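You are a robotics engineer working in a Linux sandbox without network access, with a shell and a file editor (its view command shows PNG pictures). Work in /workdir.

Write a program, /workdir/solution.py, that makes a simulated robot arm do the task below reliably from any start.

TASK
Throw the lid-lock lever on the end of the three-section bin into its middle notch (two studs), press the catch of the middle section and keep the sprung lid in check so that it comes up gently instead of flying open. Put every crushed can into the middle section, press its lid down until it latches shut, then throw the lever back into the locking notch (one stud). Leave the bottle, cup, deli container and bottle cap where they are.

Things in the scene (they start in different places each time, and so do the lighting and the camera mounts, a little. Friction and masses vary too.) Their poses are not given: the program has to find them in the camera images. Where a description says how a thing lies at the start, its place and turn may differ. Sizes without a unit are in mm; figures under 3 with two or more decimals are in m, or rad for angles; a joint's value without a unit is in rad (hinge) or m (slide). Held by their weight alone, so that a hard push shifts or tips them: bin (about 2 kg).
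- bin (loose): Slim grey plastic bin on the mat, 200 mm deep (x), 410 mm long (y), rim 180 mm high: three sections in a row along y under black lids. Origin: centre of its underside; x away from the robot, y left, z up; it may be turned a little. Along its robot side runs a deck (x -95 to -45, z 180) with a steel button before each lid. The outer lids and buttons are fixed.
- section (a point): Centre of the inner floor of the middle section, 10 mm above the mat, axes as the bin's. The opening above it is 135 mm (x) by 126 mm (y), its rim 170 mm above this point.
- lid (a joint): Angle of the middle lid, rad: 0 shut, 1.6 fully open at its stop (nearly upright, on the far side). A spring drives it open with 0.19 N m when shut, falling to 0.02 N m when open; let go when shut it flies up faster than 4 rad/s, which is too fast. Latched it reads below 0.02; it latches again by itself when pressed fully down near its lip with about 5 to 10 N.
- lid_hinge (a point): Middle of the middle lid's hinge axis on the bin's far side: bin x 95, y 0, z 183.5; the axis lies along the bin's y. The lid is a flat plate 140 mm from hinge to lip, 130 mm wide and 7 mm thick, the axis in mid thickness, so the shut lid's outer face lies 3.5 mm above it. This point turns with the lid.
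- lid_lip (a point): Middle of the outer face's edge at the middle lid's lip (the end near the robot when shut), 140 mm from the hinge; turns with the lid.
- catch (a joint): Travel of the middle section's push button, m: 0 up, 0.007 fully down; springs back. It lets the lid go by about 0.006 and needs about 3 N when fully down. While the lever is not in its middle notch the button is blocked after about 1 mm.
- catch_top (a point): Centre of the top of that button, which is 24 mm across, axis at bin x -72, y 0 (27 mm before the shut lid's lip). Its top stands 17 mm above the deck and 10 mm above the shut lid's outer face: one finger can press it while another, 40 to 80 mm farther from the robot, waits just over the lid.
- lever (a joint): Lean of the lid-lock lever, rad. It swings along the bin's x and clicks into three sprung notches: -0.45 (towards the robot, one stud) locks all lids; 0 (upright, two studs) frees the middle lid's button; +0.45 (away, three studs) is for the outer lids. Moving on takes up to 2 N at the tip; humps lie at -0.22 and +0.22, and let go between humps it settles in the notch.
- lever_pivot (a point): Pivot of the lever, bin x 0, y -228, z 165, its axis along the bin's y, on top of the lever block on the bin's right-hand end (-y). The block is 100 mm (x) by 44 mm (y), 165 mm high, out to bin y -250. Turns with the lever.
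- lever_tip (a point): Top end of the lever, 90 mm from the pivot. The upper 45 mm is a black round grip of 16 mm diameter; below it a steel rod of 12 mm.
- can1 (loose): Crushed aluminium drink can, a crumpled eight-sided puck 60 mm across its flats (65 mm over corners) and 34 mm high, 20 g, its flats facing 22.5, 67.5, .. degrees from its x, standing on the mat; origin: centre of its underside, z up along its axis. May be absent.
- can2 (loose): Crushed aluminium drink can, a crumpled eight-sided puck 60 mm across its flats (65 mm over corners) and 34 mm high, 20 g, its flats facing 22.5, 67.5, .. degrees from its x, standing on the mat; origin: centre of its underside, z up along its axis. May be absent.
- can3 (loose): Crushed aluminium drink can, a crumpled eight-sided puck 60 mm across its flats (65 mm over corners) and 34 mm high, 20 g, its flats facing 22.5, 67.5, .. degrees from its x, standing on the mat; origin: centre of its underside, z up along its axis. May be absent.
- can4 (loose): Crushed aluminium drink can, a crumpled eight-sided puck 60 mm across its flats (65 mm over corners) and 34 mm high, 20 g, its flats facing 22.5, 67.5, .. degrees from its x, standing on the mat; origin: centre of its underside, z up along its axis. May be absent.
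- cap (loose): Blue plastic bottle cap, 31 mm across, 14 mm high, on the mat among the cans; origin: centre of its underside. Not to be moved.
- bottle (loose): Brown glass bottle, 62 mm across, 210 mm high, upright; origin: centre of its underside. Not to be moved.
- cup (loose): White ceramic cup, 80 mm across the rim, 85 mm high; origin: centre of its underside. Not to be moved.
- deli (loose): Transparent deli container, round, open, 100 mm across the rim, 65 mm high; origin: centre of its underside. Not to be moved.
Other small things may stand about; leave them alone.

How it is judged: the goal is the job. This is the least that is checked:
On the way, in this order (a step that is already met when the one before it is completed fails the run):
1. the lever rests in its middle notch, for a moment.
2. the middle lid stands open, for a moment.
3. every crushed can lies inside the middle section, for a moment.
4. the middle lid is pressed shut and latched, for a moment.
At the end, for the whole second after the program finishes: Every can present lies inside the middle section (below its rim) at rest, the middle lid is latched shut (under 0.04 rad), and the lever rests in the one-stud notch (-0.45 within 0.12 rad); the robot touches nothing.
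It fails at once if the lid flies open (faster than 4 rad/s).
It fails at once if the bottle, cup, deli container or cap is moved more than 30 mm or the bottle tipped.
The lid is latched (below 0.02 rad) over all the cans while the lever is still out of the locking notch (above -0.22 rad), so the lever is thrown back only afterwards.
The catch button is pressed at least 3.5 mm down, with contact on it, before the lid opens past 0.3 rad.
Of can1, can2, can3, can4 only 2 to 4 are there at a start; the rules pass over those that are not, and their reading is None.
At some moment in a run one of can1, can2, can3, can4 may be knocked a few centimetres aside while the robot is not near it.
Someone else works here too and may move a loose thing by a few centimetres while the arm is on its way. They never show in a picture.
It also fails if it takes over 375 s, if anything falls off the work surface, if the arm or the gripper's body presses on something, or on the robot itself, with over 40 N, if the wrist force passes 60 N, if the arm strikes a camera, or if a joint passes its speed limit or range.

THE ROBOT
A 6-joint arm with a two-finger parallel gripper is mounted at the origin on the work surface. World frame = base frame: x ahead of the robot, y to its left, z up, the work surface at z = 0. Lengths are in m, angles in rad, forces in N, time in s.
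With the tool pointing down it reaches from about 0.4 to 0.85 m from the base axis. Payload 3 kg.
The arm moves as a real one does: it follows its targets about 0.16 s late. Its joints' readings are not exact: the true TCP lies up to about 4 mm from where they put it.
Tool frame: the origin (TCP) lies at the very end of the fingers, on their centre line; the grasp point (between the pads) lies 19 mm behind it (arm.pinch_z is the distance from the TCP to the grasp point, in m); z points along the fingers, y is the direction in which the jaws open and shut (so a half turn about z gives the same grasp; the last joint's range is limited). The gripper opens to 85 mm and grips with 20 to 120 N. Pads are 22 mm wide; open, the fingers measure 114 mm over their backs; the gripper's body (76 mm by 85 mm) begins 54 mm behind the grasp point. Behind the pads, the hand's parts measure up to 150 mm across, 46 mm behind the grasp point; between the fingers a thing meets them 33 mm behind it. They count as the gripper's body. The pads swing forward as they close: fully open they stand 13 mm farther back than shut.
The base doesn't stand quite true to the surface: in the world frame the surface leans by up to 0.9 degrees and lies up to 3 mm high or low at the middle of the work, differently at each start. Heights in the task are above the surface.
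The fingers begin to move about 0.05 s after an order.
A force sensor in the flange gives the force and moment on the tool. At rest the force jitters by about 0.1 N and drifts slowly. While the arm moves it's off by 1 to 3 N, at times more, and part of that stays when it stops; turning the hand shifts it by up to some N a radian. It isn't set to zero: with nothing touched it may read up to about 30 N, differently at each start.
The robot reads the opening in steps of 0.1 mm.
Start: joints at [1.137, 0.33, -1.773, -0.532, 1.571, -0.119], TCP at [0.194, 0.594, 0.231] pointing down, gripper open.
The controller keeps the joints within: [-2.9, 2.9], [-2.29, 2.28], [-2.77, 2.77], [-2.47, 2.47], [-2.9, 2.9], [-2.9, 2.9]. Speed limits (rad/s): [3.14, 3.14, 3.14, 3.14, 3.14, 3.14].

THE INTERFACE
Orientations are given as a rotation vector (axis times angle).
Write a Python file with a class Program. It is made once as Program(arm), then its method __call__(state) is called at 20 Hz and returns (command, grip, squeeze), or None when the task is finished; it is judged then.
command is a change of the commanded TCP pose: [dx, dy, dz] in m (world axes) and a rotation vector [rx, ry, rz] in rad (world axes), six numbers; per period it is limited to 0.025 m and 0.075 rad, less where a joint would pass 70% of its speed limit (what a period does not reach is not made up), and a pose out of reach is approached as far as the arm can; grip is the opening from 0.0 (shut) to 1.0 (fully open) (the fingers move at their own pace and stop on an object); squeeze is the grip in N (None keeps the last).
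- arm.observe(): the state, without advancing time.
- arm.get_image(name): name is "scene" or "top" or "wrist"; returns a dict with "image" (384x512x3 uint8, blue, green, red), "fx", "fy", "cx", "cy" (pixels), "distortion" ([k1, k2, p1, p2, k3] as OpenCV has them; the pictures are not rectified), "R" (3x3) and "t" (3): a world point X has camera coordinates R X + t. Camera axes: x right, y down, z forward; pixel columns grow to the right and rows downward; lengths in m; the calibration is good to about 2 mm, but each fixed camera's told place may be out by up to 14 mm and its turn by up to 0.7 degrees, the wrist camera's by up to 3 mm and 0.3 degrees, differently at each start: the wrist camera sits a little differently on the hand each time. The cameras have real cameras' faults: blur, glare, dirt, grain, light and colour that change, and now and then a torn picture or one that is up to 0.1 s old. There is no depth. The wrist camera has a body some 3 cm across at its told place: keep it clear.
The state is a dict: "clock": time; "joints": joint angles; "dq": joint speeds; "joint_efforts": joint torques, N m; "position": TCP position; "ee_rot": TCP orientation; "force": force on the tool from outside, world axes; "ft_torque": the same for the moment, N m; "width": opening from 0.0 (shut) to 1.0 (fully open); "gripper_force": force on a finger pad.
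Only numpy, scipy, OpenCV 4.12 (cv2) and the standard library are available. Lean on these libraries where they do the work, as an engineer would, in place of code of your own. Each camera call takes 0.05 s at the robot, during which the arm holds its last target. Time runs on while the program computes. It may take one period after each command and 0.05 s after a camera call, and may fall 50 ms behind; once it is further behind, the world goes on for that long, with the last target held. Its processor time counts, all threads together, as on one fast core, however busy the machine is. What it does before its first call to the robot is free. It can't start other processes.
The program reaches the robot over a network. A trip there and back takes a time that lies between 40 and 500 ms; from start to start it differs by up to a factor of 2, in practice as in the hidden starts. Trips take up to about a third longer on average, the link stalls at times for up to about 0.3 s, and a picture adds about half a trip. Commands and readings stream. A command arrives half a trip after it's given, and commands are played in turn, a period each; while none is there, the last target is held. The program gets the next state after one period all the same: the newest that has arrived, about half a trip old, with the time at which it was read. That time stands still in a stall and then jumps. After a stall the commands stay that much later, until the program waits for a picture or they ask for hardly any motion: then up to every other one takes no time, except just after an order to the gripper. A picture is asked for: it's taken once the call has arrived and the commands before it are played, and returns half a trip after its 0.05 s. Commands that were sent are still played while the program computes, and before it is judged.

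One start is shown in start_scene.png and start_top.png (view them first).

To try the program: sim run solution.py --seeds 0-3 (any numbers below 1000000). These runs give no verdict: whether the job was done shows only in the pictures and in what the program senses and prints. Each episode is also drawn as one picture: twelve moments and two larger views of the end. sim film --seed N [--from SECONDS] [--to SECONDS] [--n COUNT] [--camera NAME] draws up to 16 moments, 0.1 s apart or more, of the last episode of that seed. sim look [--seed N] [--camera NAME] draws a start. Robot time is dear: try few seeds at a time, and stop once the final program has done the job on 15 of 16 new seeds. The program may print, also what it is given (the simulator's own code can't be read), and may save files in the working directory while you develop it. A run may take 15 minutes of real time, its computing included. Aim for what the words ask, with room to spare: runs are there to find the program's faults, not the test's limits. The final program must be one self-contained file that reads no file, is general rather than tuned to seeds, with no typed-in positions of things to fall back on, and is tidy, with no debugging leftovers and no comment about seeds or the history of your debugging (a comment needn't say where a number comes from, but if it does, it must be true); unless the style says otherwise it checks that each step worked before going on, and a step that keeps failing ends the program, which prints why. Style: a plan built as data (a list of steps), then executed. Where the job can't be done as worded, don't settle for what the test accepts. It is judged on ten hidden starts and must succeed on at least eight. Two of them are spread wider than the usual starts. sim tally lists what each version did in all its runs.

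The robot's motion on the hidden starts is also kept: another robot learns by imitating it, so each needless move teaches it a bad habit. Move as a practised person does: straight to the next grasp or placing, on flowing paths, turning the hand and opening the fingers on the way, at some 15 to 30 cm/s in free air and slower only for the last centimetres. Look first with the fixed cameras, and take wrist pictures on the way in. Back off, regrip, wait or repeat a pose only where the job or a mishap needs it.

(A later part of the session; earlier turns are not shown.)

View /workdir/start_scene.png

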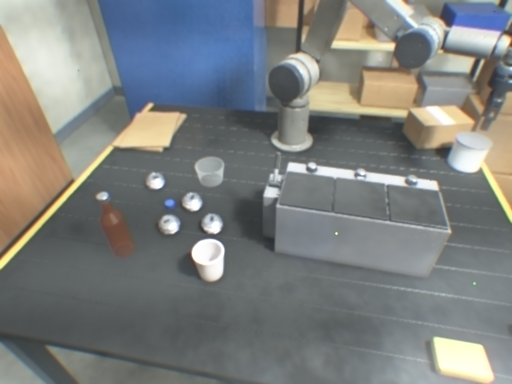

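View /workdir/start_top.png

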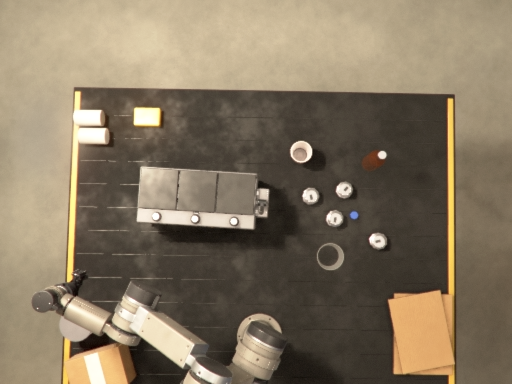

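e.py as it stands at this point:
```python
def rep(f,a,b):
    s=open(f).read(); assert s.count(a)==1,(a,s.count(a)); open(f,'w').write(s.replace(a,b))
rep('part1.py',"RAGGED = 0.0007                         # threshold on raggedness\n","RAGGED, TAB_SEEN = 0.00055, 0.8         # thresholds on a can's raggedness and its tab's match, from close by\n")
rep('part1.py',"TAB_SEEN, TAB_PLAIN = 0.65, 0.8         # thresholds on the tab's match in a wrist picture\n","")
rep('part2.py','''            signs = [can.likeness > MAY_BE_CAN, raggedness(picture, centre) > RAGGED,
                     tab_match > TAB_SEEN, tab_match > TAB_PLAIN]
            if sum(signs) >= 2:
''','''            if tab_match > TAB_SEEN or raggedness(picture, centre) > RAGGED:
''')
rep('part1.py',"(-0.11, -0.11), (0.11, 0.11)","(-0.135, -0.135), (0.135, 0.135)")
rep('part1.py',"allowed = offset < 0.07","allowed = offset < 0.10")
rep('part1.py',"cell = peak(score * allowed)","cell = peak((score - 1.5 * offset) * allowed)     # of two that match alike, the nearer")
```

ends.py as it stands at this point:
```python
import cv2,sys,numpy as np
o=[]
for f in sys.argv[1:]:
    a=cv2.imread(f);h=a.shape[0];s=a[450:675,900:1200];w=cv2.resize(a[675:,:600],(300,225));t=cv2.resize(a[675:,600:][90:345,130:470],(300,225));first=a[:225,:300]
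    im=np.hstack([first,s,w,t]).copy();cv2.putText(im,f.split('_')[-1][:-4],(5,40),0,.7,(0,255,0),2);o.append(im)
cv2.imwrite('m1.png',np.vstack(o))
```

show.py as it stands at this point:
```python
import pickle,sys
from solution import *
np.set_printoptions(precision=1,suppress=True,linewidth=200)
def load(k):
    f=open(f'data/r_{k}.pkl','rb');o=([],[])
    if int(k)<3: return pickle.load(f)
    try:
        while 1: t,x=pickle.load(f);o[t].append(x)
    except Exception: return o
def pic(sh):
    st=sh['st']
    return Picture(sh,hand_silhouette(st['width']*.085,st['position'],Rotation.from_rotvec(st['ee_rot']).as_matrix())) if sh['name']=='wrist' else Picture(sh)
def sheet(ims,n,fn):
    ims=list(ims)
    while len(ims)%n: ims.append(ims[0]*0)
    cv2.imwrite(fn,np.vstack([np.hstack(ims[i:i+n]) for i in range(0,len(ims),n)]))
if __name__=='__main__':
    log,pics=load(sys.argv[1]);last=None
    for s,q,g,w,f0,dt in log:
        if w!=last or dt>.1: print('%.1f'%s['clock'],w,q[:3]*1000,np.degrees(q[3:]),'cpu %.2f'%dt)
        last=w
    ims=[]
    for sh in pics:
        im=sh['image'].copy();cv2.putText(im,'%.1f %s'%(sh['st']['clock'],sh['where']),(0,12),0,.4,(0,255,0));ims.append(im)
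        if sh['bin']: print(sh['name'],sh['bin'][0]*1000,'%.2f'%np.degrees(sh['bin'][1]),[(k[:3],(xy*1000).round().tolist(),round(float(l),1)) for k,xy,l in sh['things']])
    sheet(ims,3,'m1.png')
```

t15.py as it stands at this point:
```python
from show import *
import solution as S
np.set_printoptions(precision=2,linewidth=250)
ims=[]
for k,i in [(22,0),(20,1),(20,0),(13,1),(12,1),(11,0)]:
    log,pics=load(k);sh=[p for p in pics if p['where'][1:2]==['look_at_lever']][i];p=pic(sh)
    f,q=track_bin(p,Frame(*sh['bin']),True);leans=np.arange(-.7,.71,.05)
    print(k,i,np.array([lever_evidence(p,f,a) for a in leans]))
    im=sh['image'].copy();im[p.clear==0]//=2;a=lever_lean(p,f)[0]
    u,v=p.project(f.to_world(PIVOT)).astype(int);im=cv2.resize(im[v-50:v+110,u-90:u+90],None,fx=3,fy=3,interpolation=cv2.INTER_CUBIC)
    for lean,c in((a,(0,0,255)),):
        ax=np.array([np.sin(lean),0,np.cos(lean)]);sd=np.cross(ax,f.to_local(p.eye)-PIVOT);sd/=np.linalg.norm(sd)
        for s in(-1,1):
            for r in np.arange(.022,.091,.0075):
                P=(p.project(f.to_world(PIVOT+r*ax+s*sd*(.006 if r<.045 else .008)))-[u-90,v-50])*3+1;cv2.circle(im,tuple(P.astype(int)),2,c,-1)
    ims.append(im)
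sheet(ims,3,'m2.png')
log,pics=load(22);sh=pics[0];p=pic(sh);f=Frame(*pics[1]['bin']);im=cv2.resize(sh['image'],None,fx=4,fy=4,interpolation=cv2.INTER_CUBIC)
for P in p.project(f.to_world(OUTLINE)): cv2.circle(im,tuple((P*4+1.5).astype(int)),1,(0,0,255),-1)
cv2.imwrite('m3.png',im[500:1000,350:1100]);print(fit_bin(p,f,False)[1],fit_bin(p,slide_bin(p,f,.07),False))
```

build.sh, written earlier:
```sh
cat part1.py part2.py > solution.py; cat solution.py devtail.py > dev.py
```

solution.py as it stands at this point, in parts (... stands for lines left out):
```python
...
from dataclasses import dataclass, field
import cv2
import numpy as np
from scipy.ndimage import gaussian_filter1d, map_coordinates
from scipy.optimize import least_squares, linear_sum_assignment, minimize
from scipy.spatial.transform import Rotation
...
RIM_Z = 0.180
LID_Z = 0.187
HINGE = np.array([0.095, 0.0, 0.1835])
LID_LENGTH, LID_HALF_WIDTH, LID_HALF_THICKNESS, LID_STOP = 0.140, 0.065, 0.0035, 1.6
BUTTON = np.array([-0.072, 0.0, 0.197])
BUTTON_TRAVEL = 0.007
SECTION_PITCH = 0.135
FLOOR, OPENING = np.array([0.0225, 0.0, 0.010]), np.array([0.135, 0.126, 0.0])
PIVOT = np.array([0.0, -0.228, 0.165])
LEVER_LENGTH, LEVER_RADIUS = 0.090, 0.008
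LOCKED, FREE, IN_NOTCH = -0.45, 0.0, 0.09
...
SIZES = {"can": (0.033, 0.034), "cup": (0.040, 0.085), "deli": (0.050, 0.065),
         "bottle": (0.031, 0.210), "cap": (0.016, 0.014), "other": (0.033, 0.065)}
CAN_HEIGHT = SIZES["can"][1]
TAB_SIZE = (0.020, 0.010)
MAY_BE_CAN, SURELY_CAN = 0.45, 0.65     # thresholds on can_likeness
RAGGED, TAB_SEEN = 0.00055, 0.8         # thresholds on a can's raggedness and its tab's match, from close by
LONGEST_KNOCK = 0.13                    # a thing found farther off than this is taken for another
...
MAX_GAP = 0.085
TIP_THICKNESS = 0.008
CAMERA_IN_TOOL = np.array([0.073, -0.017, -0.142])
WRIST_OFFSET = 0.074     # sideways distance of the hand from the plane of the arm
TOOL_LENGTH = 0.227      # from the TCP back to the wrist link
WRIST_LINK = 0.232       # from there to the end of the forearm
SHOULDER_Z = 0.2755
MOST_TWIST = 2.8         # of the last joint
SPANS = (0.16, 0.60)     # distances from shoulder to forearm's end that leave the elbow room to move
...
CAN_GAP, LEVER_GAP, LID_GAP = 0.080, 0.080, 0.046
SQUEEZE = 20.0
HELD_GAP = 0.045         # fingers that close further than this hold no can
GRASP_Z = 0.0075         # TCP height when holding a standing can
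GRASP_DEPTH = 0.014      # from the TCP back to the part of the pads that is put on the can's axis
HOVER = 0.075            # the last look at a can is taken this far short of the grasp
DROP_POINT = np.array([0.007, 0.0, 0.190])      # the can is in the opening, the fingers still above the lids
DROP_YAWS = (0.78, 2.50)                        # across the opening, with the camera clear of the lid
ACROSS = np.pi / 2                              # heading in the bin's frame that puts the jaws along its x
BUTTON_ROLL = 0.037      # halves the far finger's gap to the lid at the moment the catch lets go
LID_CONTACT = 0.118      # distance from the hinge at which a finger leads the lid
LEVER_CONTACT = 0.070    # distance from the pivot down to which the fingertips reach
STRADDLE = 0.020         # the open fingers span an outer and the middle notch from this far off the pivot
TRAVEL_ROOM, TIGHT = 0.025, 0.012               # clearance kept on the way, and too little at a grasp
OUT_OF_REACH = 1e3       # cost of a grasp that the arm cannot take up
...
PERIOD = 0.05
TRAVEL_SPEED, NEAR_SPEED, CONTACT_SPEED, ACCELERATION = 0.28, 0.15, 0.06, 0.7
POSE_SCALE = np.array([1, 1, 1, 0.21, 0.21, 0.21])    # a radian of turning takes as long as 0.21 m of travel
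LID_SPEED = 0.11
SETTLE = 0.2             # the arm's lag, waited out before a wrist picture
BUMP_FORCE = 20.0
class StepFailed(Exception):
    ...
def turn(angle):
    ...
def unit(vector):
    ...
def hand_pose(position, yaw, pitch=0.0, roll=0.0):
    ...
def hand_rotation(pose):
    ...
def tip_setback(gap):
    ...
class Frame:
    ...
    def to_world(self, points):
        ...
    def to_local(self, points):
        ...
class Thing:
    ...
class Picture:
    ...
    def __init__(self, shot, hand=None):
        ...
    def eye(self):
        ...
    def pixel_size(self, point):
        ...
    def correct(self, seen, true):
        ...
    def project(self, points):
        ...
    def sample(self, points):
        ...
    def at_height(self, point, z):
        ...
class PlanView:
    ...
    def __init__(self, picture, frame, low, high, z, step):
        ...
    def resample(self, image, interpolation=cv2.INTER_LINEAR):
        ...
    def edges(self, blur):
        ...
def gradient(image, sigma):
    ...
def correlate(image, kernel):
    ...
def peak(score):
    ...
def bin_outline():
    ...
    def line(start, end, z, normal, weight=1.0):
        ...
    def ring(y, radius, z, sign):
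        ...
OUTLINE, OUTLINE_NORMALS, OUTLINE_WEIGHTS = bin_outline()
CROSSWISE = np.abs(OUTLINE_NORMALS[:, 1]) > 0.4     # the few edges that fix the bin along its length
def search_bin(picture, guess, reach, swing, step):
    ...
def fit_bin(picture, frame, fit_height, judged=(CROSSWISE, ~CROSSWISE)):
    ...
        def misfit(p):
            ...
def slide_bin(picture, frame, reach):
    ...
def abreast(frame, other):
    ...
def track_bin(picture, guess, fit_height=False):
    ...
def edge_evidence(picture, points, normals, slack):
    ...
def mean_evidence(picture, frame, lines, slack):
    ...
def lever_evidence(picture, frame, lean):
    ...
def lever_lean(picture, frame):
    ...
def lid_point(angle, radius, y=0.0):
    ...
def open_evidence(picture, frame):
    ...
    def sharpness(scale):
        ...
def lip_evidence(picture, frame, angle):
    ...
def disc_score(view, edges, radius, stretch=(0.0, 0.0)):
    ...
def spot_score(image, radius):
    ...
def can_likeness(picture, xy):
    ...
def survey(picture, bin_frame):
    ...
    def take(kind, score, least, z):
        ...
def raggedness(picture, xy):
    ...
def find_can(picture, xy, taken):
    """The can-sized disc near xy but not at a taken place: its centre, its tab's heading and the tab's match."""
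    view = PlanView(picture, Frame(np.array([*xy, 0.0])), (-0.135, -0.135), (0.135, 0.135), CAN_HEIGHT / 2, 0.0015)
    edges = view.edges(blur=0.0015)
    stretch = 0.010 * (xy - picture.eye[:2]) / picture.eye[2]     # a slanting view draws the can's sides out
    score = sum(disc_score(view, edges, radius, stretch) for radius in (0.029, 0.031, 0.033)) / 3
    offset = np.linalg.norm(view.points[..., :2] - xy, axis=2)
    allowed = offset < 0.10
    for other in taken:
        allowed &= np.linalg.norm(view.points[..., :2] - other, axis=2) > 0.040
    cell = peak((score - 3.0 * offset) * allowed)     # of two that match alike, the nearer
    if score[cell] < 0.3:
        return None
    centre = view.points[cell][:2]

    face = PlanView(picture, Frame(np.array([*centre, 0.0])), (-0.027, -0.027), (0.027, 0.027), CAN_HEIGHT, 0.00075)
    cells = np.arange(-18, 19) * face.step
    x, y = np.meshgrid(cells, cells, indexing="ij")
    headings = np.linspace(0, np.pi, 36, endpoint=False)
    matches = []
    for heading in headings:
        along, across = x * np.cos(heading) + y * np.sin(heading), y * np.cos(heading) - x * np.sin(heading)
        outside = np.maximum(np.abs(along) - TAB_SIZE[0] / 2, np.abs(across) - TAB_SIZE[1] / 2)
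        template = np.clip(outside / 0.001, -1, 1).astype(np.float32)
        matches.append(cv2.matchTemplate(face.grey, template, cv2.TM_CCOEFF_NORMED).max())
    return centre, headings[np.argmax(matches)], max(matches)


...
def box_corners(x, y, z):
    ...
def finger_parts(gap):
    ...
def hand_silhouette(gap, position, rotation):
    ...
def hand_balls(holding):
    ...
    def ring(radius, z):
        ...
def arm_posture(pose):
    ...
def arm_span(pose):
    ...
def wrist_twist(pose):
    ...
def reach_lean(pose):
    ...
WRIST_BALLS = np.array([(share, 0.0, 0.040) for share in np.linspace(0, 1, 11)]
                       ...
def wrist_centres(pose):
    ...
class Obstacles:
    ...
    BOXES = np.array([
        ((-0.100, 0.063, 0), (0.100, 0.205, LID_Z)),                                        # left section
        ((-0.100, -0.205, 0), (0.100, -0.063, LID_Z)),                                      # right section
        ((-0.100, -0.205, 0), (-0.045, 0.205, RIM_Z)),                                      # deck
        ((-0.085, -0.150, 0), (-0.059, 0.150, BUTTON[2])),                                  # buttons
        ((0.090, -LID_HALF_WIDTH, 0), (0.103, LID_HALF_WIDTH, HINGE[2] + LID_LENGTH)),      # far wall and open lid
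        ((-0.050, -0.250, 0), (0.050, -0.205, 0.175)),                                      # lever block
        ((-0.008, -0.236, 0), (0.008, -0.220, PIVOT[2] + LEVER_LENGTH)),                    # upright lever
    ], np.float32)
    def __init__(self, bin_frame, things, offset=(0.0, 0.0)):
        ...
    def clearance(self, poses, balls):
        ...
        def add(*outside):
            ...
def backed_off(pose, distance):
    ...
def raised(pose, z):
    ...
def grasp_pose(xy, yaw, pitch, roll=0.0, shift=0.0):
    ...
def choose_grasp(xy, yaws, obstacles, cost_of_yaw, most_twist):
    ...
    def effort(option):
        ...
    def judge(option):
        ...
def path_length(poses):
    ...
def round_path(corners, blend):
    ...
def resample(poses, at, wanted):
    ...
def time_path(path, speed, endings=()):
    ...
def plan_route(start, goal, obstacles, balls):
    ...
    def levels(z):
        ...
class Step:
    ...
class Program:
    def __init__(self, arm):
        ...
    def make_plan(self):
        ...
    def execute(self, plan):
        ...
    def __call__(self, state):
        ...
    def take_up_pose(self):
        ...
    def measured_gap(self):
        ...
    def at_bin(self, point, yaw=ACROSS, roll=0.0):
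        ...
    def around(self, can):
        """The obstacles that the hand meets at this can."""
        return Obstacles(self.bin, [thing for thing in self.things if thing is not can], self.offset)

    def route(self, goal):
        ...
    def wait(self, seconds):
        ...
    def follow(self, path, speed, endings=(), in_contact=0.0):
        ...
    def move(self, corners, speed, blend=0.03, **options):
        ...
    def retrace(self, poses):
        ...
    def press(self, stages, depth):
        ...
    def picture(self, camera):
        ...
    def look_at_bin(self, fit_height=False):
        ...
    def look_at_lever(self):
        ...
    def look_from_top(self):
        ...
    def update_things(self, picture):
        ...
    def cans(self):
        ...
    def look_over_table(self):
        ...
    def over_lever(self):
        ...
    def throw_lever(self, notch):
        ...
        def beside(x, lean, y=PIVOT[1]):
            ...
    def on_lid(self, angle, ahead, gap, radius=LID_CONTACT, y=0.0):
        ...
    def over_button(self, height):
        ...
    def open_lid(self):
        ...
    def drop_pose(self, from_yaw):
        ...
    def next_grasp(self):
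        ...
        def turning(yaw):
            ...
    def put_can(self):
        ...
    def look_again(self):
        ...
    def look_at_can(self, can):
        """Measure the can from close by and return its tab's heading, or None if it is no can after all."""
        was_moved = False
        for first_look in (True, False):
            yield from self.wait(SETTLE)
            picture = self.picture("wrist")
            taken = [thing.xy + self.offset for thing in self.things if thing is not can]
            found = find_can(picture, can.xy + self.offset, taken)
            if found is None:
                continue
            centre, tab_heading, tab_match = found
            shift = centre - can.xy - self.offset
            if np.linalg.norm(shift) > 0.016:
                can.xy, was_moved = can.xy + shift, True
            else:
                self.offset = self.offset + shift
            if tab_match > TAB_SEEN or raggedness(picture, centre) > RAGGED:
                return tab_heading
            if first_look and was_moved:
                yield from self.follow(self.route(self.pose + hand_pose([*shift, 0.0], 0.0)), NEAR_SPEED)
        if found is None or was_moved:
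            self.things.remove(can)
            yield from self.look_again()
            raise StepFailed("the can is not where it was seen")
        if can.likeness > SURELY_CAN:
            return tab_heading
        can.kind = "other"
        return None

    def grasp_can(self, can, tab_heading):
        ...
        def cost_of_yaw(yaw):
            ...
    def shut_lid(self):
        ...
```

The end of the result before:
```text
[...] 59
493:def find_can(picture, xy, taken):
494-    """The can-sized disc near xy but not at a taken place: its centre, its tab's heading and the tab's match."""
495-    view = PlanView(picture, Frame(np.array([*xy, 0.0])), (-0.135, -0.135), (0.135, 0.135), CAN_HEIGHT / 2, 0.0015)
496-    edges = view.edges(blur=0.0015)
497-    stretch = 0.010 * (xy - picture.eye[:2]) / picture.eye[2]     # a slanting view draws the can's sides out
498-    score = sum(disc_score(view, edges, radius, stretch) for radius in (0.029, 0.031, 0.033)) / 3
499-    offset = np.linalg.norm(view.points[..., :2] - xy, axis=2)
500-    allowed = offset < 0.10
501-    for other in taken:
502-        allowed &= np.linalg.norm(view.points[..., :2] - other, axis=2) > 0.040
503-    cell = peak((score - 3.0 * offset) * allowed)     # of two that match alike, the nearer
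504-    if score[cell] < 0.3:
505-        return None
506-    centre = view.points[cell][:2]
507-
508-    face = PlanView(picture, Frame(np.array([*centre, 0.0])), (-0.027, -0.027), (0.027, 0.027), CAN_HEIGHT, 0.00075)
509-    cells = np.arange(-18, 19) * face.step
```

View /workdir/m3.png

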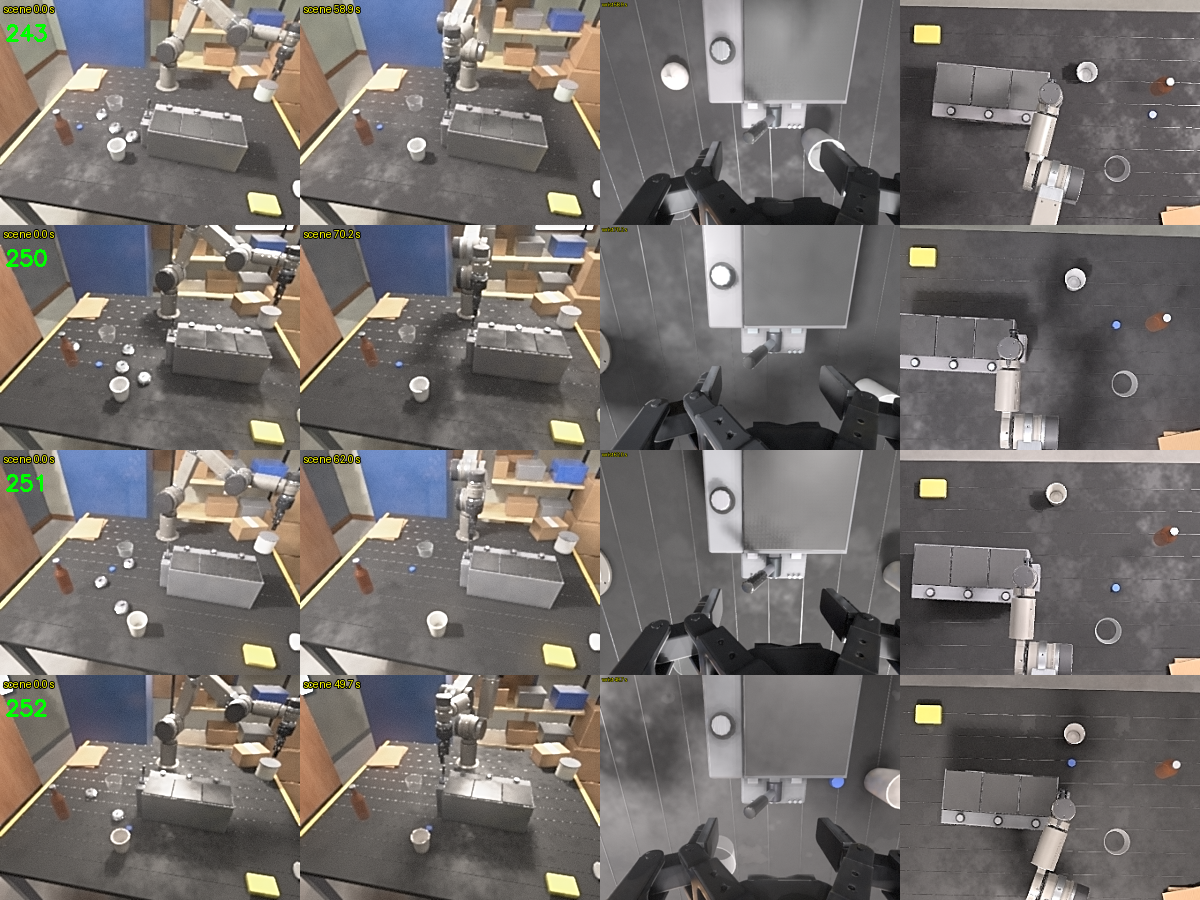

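```bash
cd /workdir && cat > e.py <<'E'
def rep(f,a,b):
    s=open(f).read(); assert s.count(a)==1,(a,s.count(a)); open(f,'w').write(s.replace(a,b))
rep('part1.py',"peak((score - 3.0 * offset) * allowed)     #","peak(np.where(allowed, score - 3.0 * offset, -1.0))    #")
rep('part2.py',"for thing in self.things if thing is not can]\n            found","for thing in self.things if thing is not can and thing.kind != \"cap\"]\n            found")
E
python3 e.py; sh build.sh; awk 'length>120{print FNR": "length}' solution.py; python3 - <<'E'
import ast,re
s=open('solution.py').read();t=ast.parse(s);names=set()
for n in ast.walk(t):
    if isinstance(n,(ast.FunctionDef,ast.ClassDef)): names.add(n.name)
    if isinstance(n,ast.Name) and isinstance(n.ctx,ast.Store): names.add(n.id)
    if isinstance(n,ast.alias): names.add(n.asname or n.name)
print([n for n in names if len(re.findall(r'\b'+n+r'\b',s))<2], re.findall(r'(?i)seed|debug|open\(',s), set(re.findall(r'\b[A-Z][A-Z_]{3,}\b',s))-names)
E
sed -n '/^# -* the job/,$p' solution.py | sed -n '150,260p'; md5sum solution.py; sim run solution.py --seeds 300-303
```

```text
['__call__'] [] {'BORDER_REPLICATE', 'INTER_NEAREST', 'INTER_LINEAR', 'INTER_CUBIC', 'TM_CCOEFF_NORMED', 'BORDER_CONSTANT', 'TM_CCORR'}
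            picture = self.picture("wrist")
            frame, share = track_bin(picture, self.bin, fit_height)
            if share > 0.5 and abs(frame.origin[2]) < 0.02:
                self.bin = frame
                return picture
            # Glare can wash out the buttons; long sides that are still in their place then vouch for the bin.
            frame, share = fit_bin(picture, self.bin, fit_height=False, judged=[~CROSSWISE])
            if share > 0.84:
                self.bin = abreast(frame, self.bin)
                return picture
        self.lever = None    # so that the bin is next seen from over the lever, where most of its edges show
        raise StepFailed("the wrist camera does not make out the bin")

    def look_at_lever(self):
        for _ in range(2):
            lean, evidence = lever_lean((yield from self.look_at_bin(fit_height=True)), self.bin)
            if evidence > 0.3:
                self.lever, self.bin_from_lever = lean, self.bin
                return
        raise StepFailed("the wrist camera does not make out the lever")

    def look_from_top(self):
        """See whether the bin has been moved; returns the picture. The first call measures the camera's error."""
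        for _ in range(3):
            picture = self.picture("top")
            if self.top_error:
                picture.correct(*self.top_error)
            frame, share = track_bin(picture, self.bin if self.top_error else self.bin_from_top)
            if share > 0.35:
                break
        else:
            raise StepFailed("the top camera does not make out the bin")
        if not self.top_error:
            self.top_error = (frame, self.bin)
            picture.correct(*self.top_error)
            for thing in self.things:
                thing.xy = self.bin.to_world(frame.to_local([*thing.xy, 0.0]))[:2]
        elif np.linalg.norm(frame.to_world(OUTLINE) - self.bin.to_world(OUTLINE), axis=1).max() > 0.008:
            self.bin = frame
        return picture

    def update_things(self, picture):
        """Match a new survey with the known things; those that the arm hides stay as they were."""
        seen = survey(picture, self.bin)
        discs = {"can", "other"}
        distances = np.full((len(self.things), len(seen)), LONGEST_KNOCK)
        for i, j in np.ndindex(distances.shape):
            old, new = self.things[i], seen[j]
            apart = np.linalg.norm(old.xy - new.xy)
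            if old.kind == new.kind or ({old.kind, new.kind} == discs and apart < LONGEST_KNOCK / 2):
                distances[i, j] = min(apart, LONGEST_KNOCK)
        matched = {j: i for i, j in zip(*linear_sum_assignment(distances)) if distances[i, j] < LONGEST_KNOCK}
        for j, new in enumerate(seen):
            if j in matched:
                self.things[matched[j]].xy = new.xy
            elif new.kind in discs or all(old.kind != new.kind for old in self.things):
                # With the arm in the picture, the top camera alone cannot be sure of a newcomer.
                self.things.append(Thing(new.kind, new.xy, min(new.likeness, SURELY_CAN)))

    def cans(self):
        return [thing for thing in self.things if thing.kind == "can"]

    # ---- the steps

    def look_over_table(self):
        picture = self.picture("top")
        middle_of_reach = Frame(np.array([0.6, 0.0, 0.0]))
        frame = search_bin(picture, middle_of_reach, reach=np.array([0.28, 0.55]), swing=0.56, step=0.007)
        self.bin, share = fit_bin(picture, frame, fit_height=False)
        if share < 0.4:
            raise StepFailed("the top camera does not make out the bin")
        self.bin_from_top, self.things = self.bin, survey(picture, self.bin)
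        if not self.cans():
            raise StepFailed("the top camera shows no can")
        self.cans_at_start = sum(can.likeness > SURELY_CAN for can in self.cans())
        self.take_up_pose()
        yield self.pose

    def over_lever(self):
        """The pose above the lever from which the wrist camera sees it between the open fingers."""
        return self.at_bin(PIVOT + [-STRADDLE, 0.008, LEVER_LENGTH + 0.025])

    def throw_lever(self, notch):
        """Put a finger either side of the lever and push it over with one of them."""
        self.gap = LEVER_GAP
        if self.lever is None:
            yield from self.move([raised(self.pose, self.pose[2] + 0.05), self.over_lever()], TRAVEL_SPEED, 0.3)
            yield from self.look_at_lever()
        if abs(self.lever - notch) < IN_NOTCH:
            return
        if np.linalg.norm(self.bin.to_world(PIVOT) - self.bin_from_lever.to_world(PIVOT)) < 0.010:
            self.bin = self.bin_from_lever    # it has not been moved, and the arm's error differs from place to place
        direction = np.sign(notch - self.lever)

        def beside(x, lean, y=PIVOT[1]):
            """The fingertips rise at least as fast as the lever's tip does, so that the pad does not jam on it."""
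            height = LEVER_CONTACT * np.cos(lean) + direction * 2 * LEVER_RADIUS * np.sin(lean)
            return self.at_bin([x, y, PIVOT[2] + height - tip_setback(LEVER_GAP)])

        start_x = STRADDLE if self.lever > IN_NOTCH else -STRADDLE
        end_x = LEVER_CONTACT * np.sin(notch) + direction * (LEVER_GAP / 2 - LEVER_RADIUS * np.cos(notch))
        corners = [beside(start_x, self.lever), beside(0.4 * start_x + 0.6 * end_x, notch), beside(end_x, notch)]
        if self.bin.to_local(self.pose[:3])[1] > PIVOT[1] + 0.1:
            corners.insert(0, beside(start_x, self.lever, PIVOT[1] + 0.08))
        push = abs(end_x - start_x)
        self.lever = None
        yield from self.move(corners, TRAVEL_SPEED, blend=0.01,
                             endings=[(push + 0.04, NEAR_SPEED), (push, CONTACT_SPEED)])
        yield from self.move([self.over_lever()], NEAR_SPEED)
        yield from self.look_at_lever()
        if abs(self.lever - notch) >= IN_NOTCH:
a4eae7ad969ca808f4bd5cfc73abe4da  solution.py
seed 300: ran (50.86 s, 1.19 s of it while the program computed)
  peaks (forces smoothed over 0.04 s; joint_speed as a share of its limit): {'wrist_N': 17.86, 'joint_speed': 0.44}; upsets: ['bin was moved 15 mm at 9.4 s']
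  printed:
    2 cans are in, the lid is latched and the lever is in its locking notch.
seed 301: ran (58.28 s, 2.61 s of it while the program computed)
  peaks (forces smoothed over 0.04 s; joint_speed as a share of its limit): {'wrist_N': 22.59, 'joint_speed': 0.34}; upsets: ['can1 was moved 23 mm at 18.9 s']
  printed:
    3 cans are in, the lid is latched and the lever is in its locking notch.
seed 302: ran (56.89 s, 1.83 s of it while the program computed)
  peaks (forces smoothed over 0.04 s; joint_speed as a share of its limit): {'wrist_N': 18.43, 'joint_speed': 0.38}; upsets: ['can1 was moved 35 mm at 19.4 s']
  printed:
    3 cans are in, the lid is latched and the lever is in its locking notch.
seed 303: ran (57.92 s, 1.68 s of it while the program computed)
  peaks (forces smoothed over 0.04 s; joint_speed as a share of its limit): {'wrist_N': 18.85, 'joint_speed': 0.38}; upsets: ['can4 knocked at 52.5 s']
  printed:
    3 cans are in, the lid is latched and the lever is in its locking notch.
seed 300 drawn, picture: /workdir/pics/film_73_300.png
seed 301 drawn, picture: /workdir/pics/film_73_301.png
seed 302 drawn, picture: /workdir/pics/film_73_302.png
seed 303 drawn, picture: /workdir/pics/film_73_303.png
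4 run
```

```bash
cd /workdir && sim run solution.py --seeds 304-307 | grep -v drawn; python3 ends.py pics/film_*_30[0-3].png && cp m1.png m3.png; python3 ends.py pics/film_*_30[4-7].png
```

View /workdir/m3.png

View /workdir/m1.png

```text
seed 304: ran (49.28 s, 1.48 s of it while the program computed)
  peaks (forces smoothed over 0.04 s; joint_speed as a share of its limit): {'wrist_N': 16.74, 'joint_speed': 0.34}
  printed:
    2 cans are in, the lid is latched and the lever is in its locking notch.
seed 305: ran (48.89 s, 1.67 s of it while the program computed)
  peaks (forces smoothed over 0.04 s; joint_speed as a share of its limit): {'wrist_N': 16.72, 'joint_speed': 0.34}; upsets: ['can1 knocked at 16.3 s', 'can1 was moved 32 mm at 18.9 s']
  printed:
    2 cans are in, the lid is latched and the lever is in its locking notch.
seed 306: ran (54.99 s, 1.13 s of it while the program computed)
  peaks (forces smoothed over 0.04 s; joint_speed as a share of its limit): {'wrist_N': 17.57, 'joint_speed': 0.45}; upsets: ['can1 was moved 31 mm at 19.1 s']
  printed:
    3 cans are in, the lid is latched and the lever is in its locking notch.
seed 307: ran (67.5 s, 2.27 s of it while the program computed)
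  peaks (forces smoothed over 0.04 s; joint_speed as a share of its limit): {'wrist_N': 16.9, 'joint_speed': 0.37}
  printed:
    4 cans are in, the lid is latched and the lever is in its locking notch.
4 run
```

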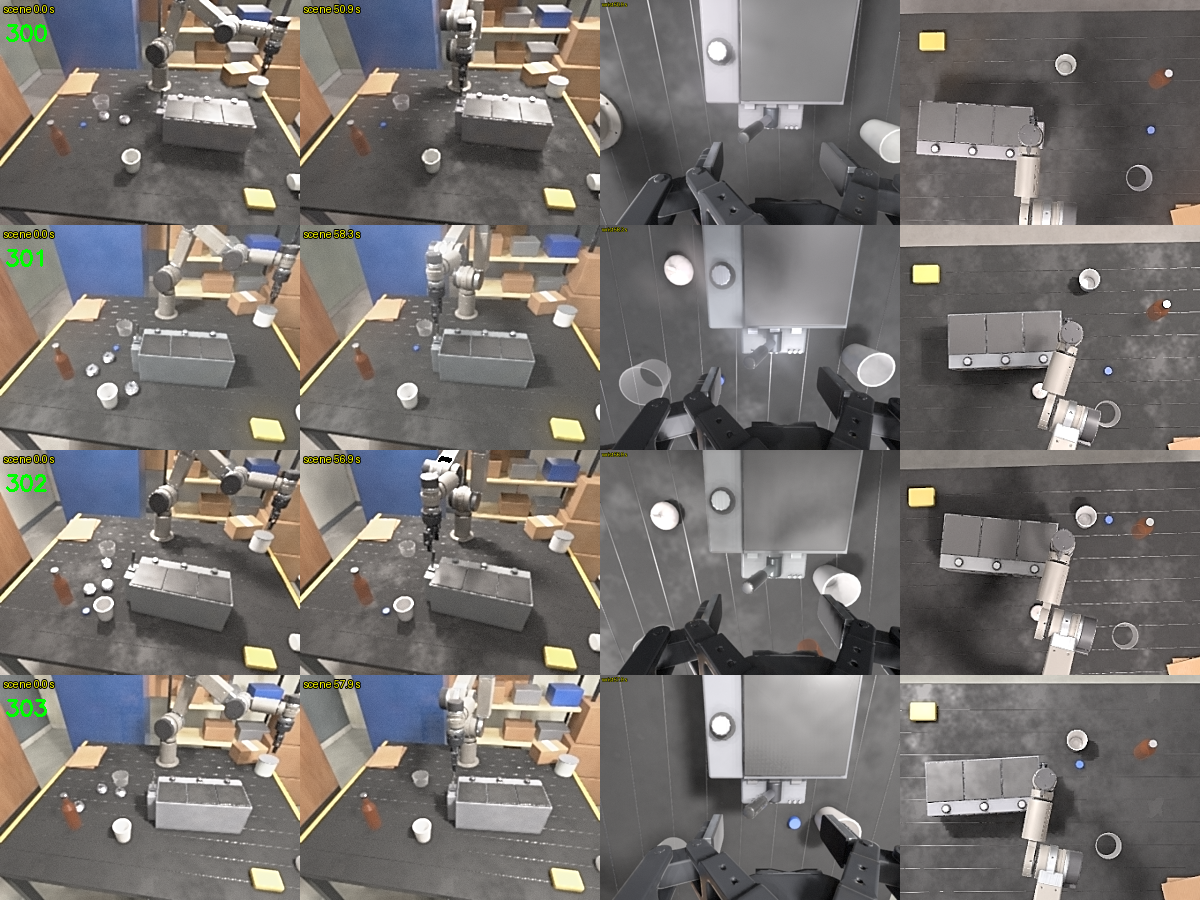

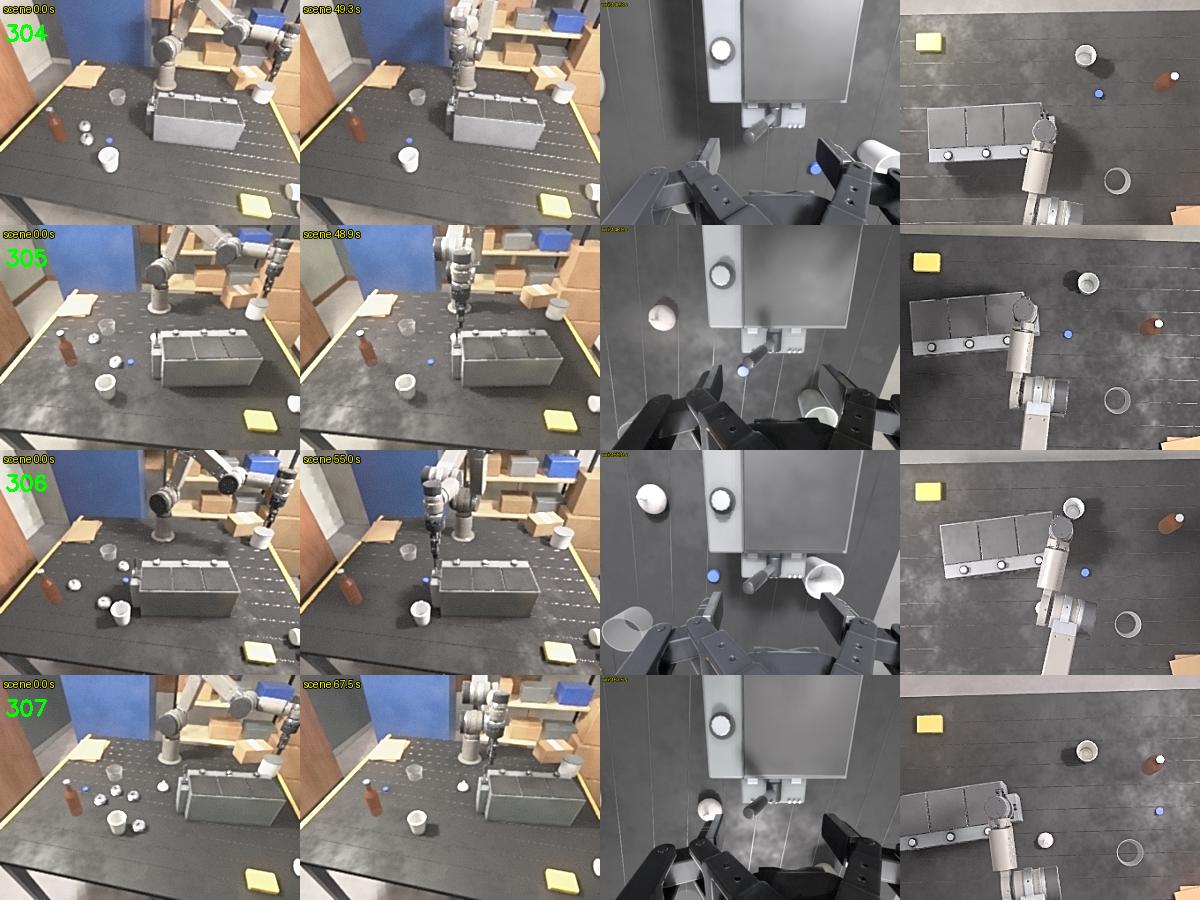

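```bash
cd /workdir && sim run solution.py --seeds 308-311 | grep -v drawn; python3 ends.py pics/film_*_30[89].png pics/film_*_31[01].png
```

View /workdir/m1.png

```text
seed 308: ran (61.87 s, 1.38 s of it while the program computed)
  peaks (forces smoothed over 0.04 s; joint_speed as a share of its limit): {'wrist_N': 17.11, 'joint_speed': 0.35}; upsets: ['can1 was moved 21 mm at 30.0 s', 'can2 knocked at 50.0 s']
  printed:
    3 cans are in, the lid is latched and the lever is in its locking notch.
seed 309: ran (70.56 s, 1.68 s of it while the program computed)
  peaks (forces smoothed over 0.04 s; joint_speed as a share of its limit): {'wrist_N': 17.71, 'joint_speed': 0.34}; upsets: ['can1 knocked at 34.7 s']
  printed:
    4 cans are in, the lid is latched and the lever is in its locking notch.
seed 310: ran (47.34 s, 1.05 s of it while the program computed)
  peaks (forces smoothed over 0.04 s; joint_speed as a share of its limit): {'wrist_N': 17.36, 'joint_speed': 0.35}
  printed:
    2 cans are in, the lid is latched and the lever is in its locking notch.
seed 311: ran (16.07 s, 0.71 s of it while the program computed)
  peaks (forces smoothed over 0.04 s; joint_speed as a share of its limit): {'wrist_N': 4.87, 'joint_speed': 0.25}
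  printed:
    Trying again to throw the lever into the middle notch: the lever is not in its notch
    Trying again to throw the lever into the middle notch: the lever is not in its notch
    Giving up: could not throw the lever into the middle notch: the lever is not in its notch
4 run
```

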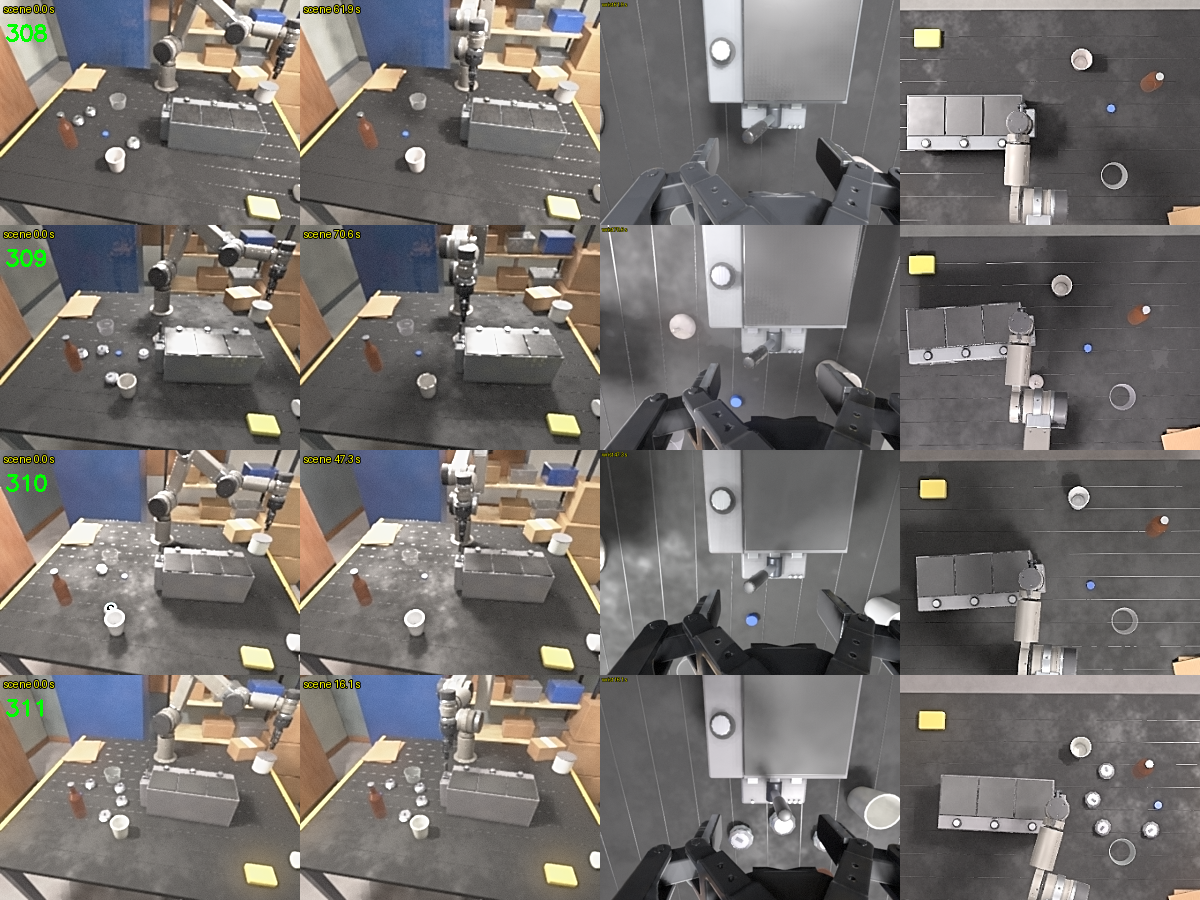

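```bash
cd /workdir && sim run dev.py --seeds 311 | grep -v drawn; python3 checks.py 28; cat > t15.py <<'E'
from show import *
np.set_printoptions(precision=2,linewidth=250)
ims=[]
for k,i in [(28,0),(28,1),(28,2),(28,3),(23,1),(24,1)]:
    log,pics=load(k);L=[p for p in pics if p['where'][1:2]==['look_at_lever']];sh=L[min(i,len(L)-1)];p=pic(sh)
    f,q=track_bin(p,Frame(*sh['bin']),True);leans=np.arange(-.6,.31,.025)
    print(k,i,np.array([lever_evidence(p,f,a) for a in leans]))
    im=sh['image'].copy();im[p.clear==0]//=2;a=lever_lean(p,f)[0]
    u,v=p.project(f.to_world(PIVOT)).astype(int);im=cv2.resize(im[v-40:v+120,u-90:u+90],None,fx=3,fy=3,interpolation=cv2.INTER_CUBIC)
    for lean,c in((a,(0,0,255)),(0,(0,255,0))):
        ax=np.array([np.sin(lean),0,np.cos(lean)]);sd=np.cross(ax,f.to_local(p.eye)-PIVOT);sd/=np.linalg.norm(sd)
        for s in(-1,1):
            for r in np.arange(.022,.091,.0075):
                P=(p.project(f.to_world(PIVOT+r*ax+s*sd*(.006 if r<.045 else .008)))-[u-90,v-40])*3+1;cv2.circle(im,tuple(P.astype(int)),1,c,-1)
    ims.append(im)
sheet(ims,3,'m2.png')
E
python3 t15.py
```

View /workdir/m2.png

```text
seed 311: ran (72.45 s, 1.47 s of it while the program computed)
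  peaks (forces smoothed over 0.04 s; joint_speed as a share of its limit): {'wrist_N': 17.96, 'joint_speed': 0.39}; upsets: ['can2 knocked at 31.5 s']
  printed:
    log 28
    Trying again to throw the lever into the middle notch: the lever is not in its notch
    4 cans are in, the lid is latched and the lever is in its locking notch.
1 run
run 28 T 70.4
  4.6 look_at_lever q 0.34 0.94 d [-14.8 -10.8  -1.1] 0.35 z -1.1 lever -0.45 ev 0.77
  8.0 look_at_lever q 1.00 1.00 d [ 0.  -0.1  0.1] -0.14 z -1.0 lever -0.10 ev 0.50
  11.2 look_at_lever q 1.00 1.00 d [-0.1  0.   0.1] 0.05 z -1.0 lever 0.00 ev 0.50
  13.6 open_lid q 0.91 0.91 d [2.9 2.1 0. ] 0.15 z -1.0 open 1.23 null 0.86
  20.8 open_lid q 0.89 0.89 d [ 0.  -1.8 -0. ] -0.32 z -1.0 open 7.44 null 1.70
  21.4 top q 0.71 [11.9 10.4  0. ] 0.03
  24.7 can can top like 0.71 (array([-6. , -1.5]), 'tab 0.95 like 2.92')
  30.1 top q 0.73 [11.6 10.2  0. ] 0.16
  33.8 can can top like 1.23 (array([-28.5, -37.5]), 'tab 0.94 like 1.86')
  39.4 top q 0.73 [11.3 10.3  0. ] 0.22
  43.3 can can top like 0.90 (array([-4.5, -3. ]), 'tab 0.80 like 2.32')
  48.8 top q 0.70 [11.8 10.4  0. ] 0.07
  53.2 can can top like 1.21 (array([-6. ,  1.5]), 'tab 0.97 like 1.20')
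  59.2 top q 0.73 [11.8 10.6  0. ] 0.08
  67.3 shut_lid q 0.86 0.86 d [ 1.6  0.1 -0. ] 0.11 z -1.0 lip 0.80 0.37
  70.9 look_at_lever q 0.94 0.94 d [-0.1  0.1  0. ] 0.02 z -0.9 lever -0.45 ev 0.74
   open_lid/press n 61 Fmax 15.6 travel 8.8;   shut_lid/press n 41 Fmax 17.8 travel 13.1;   throw_lever n 233 Fmax 5.5 travel -48.0;   put_can n 651 Fmax 27.8 travel 155.8;
   widths ['59.8', '59.4', '59.8', '59.4', '0.0']
28 0 [0.38 0.43 0.48 0.68 0.76 0.77 0.76 0.78 0.7  0.57 0.58 0.57 0.53 0.51 0.53 0.56 0.51 0.47 0.42 0.44 0.45 0.3  0.32 0.33 0.29 0.26 0.17 0.15 0.18 0.15 0.13 0.11 0.1  0.11 0.13 0.14 0.15]
28 1 [0.17 0.18 0.18 0.15 0.17 0.17 0.17 0.2  0.2  0.2  0.24 0.28 0.31 0.3  0.38 0.41 0.48 0.43 0.48 0.41 0.52 0.54 0.26 0.32 0.44 0.52 0.39 0.2  0.24 0.25 0.27 0.23 0.16 0.15 0.17 0.17 0.14]
28 2 [0.14 0.14 0.13 0.17 0.17 0.18 0.15 0.19 0.21 0.21 0.26 0.29 0.31 0.32 0.39 0.4  0.41 0.42 0.5  0.35 0.55 0.49 0.29 0.36 0.56 0.46 0.34 0.21 0.21 0.19 0.23 0.17 0.16 0.16 0.14 0.16 0.14]
28 3 [0.31 0.3  0.31 0.42 0.59 0.68 0.75 0.78 0.62 0.54 0.46 0.42 0.44 0.41 0.41 0.45 0.46 0.48 0.47 0.48 0.49 0.39 0.28 0.22 0.2  0.19 0.17 0.14 0.14 0.16 0.15 0.13 0.13 0.11 0.1  0.1  0.09]
23 1 [0.26 0.28 0.33 0.36 0.36 0.32 0.3  0.34 0.33 0.31 0.26 0.32 0.38 0.39 0.4  0.45 0.43 0.41 0.36 0.33 0.4  0.37 0.56 0.56 0.53 0.48 0.4  0.32 0.29 0.31 0.34 0.31 0.33 0.35 0.4  0.36 0.39]
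24 1 [0.14 0.15 0.14 0.16 0.19 0.19 0.21 0.18 0.14 0.14 0.16 0.19 0.24 0.24 0.26 0.26 0.27 0.26 0.21 0.16 0.22 0.27 0.36 0.62 0.66 0.62 0.52 0.43 0.37 0.42 0.42 0.38 0.41 0.39 0.34 0.28 0.31]
```

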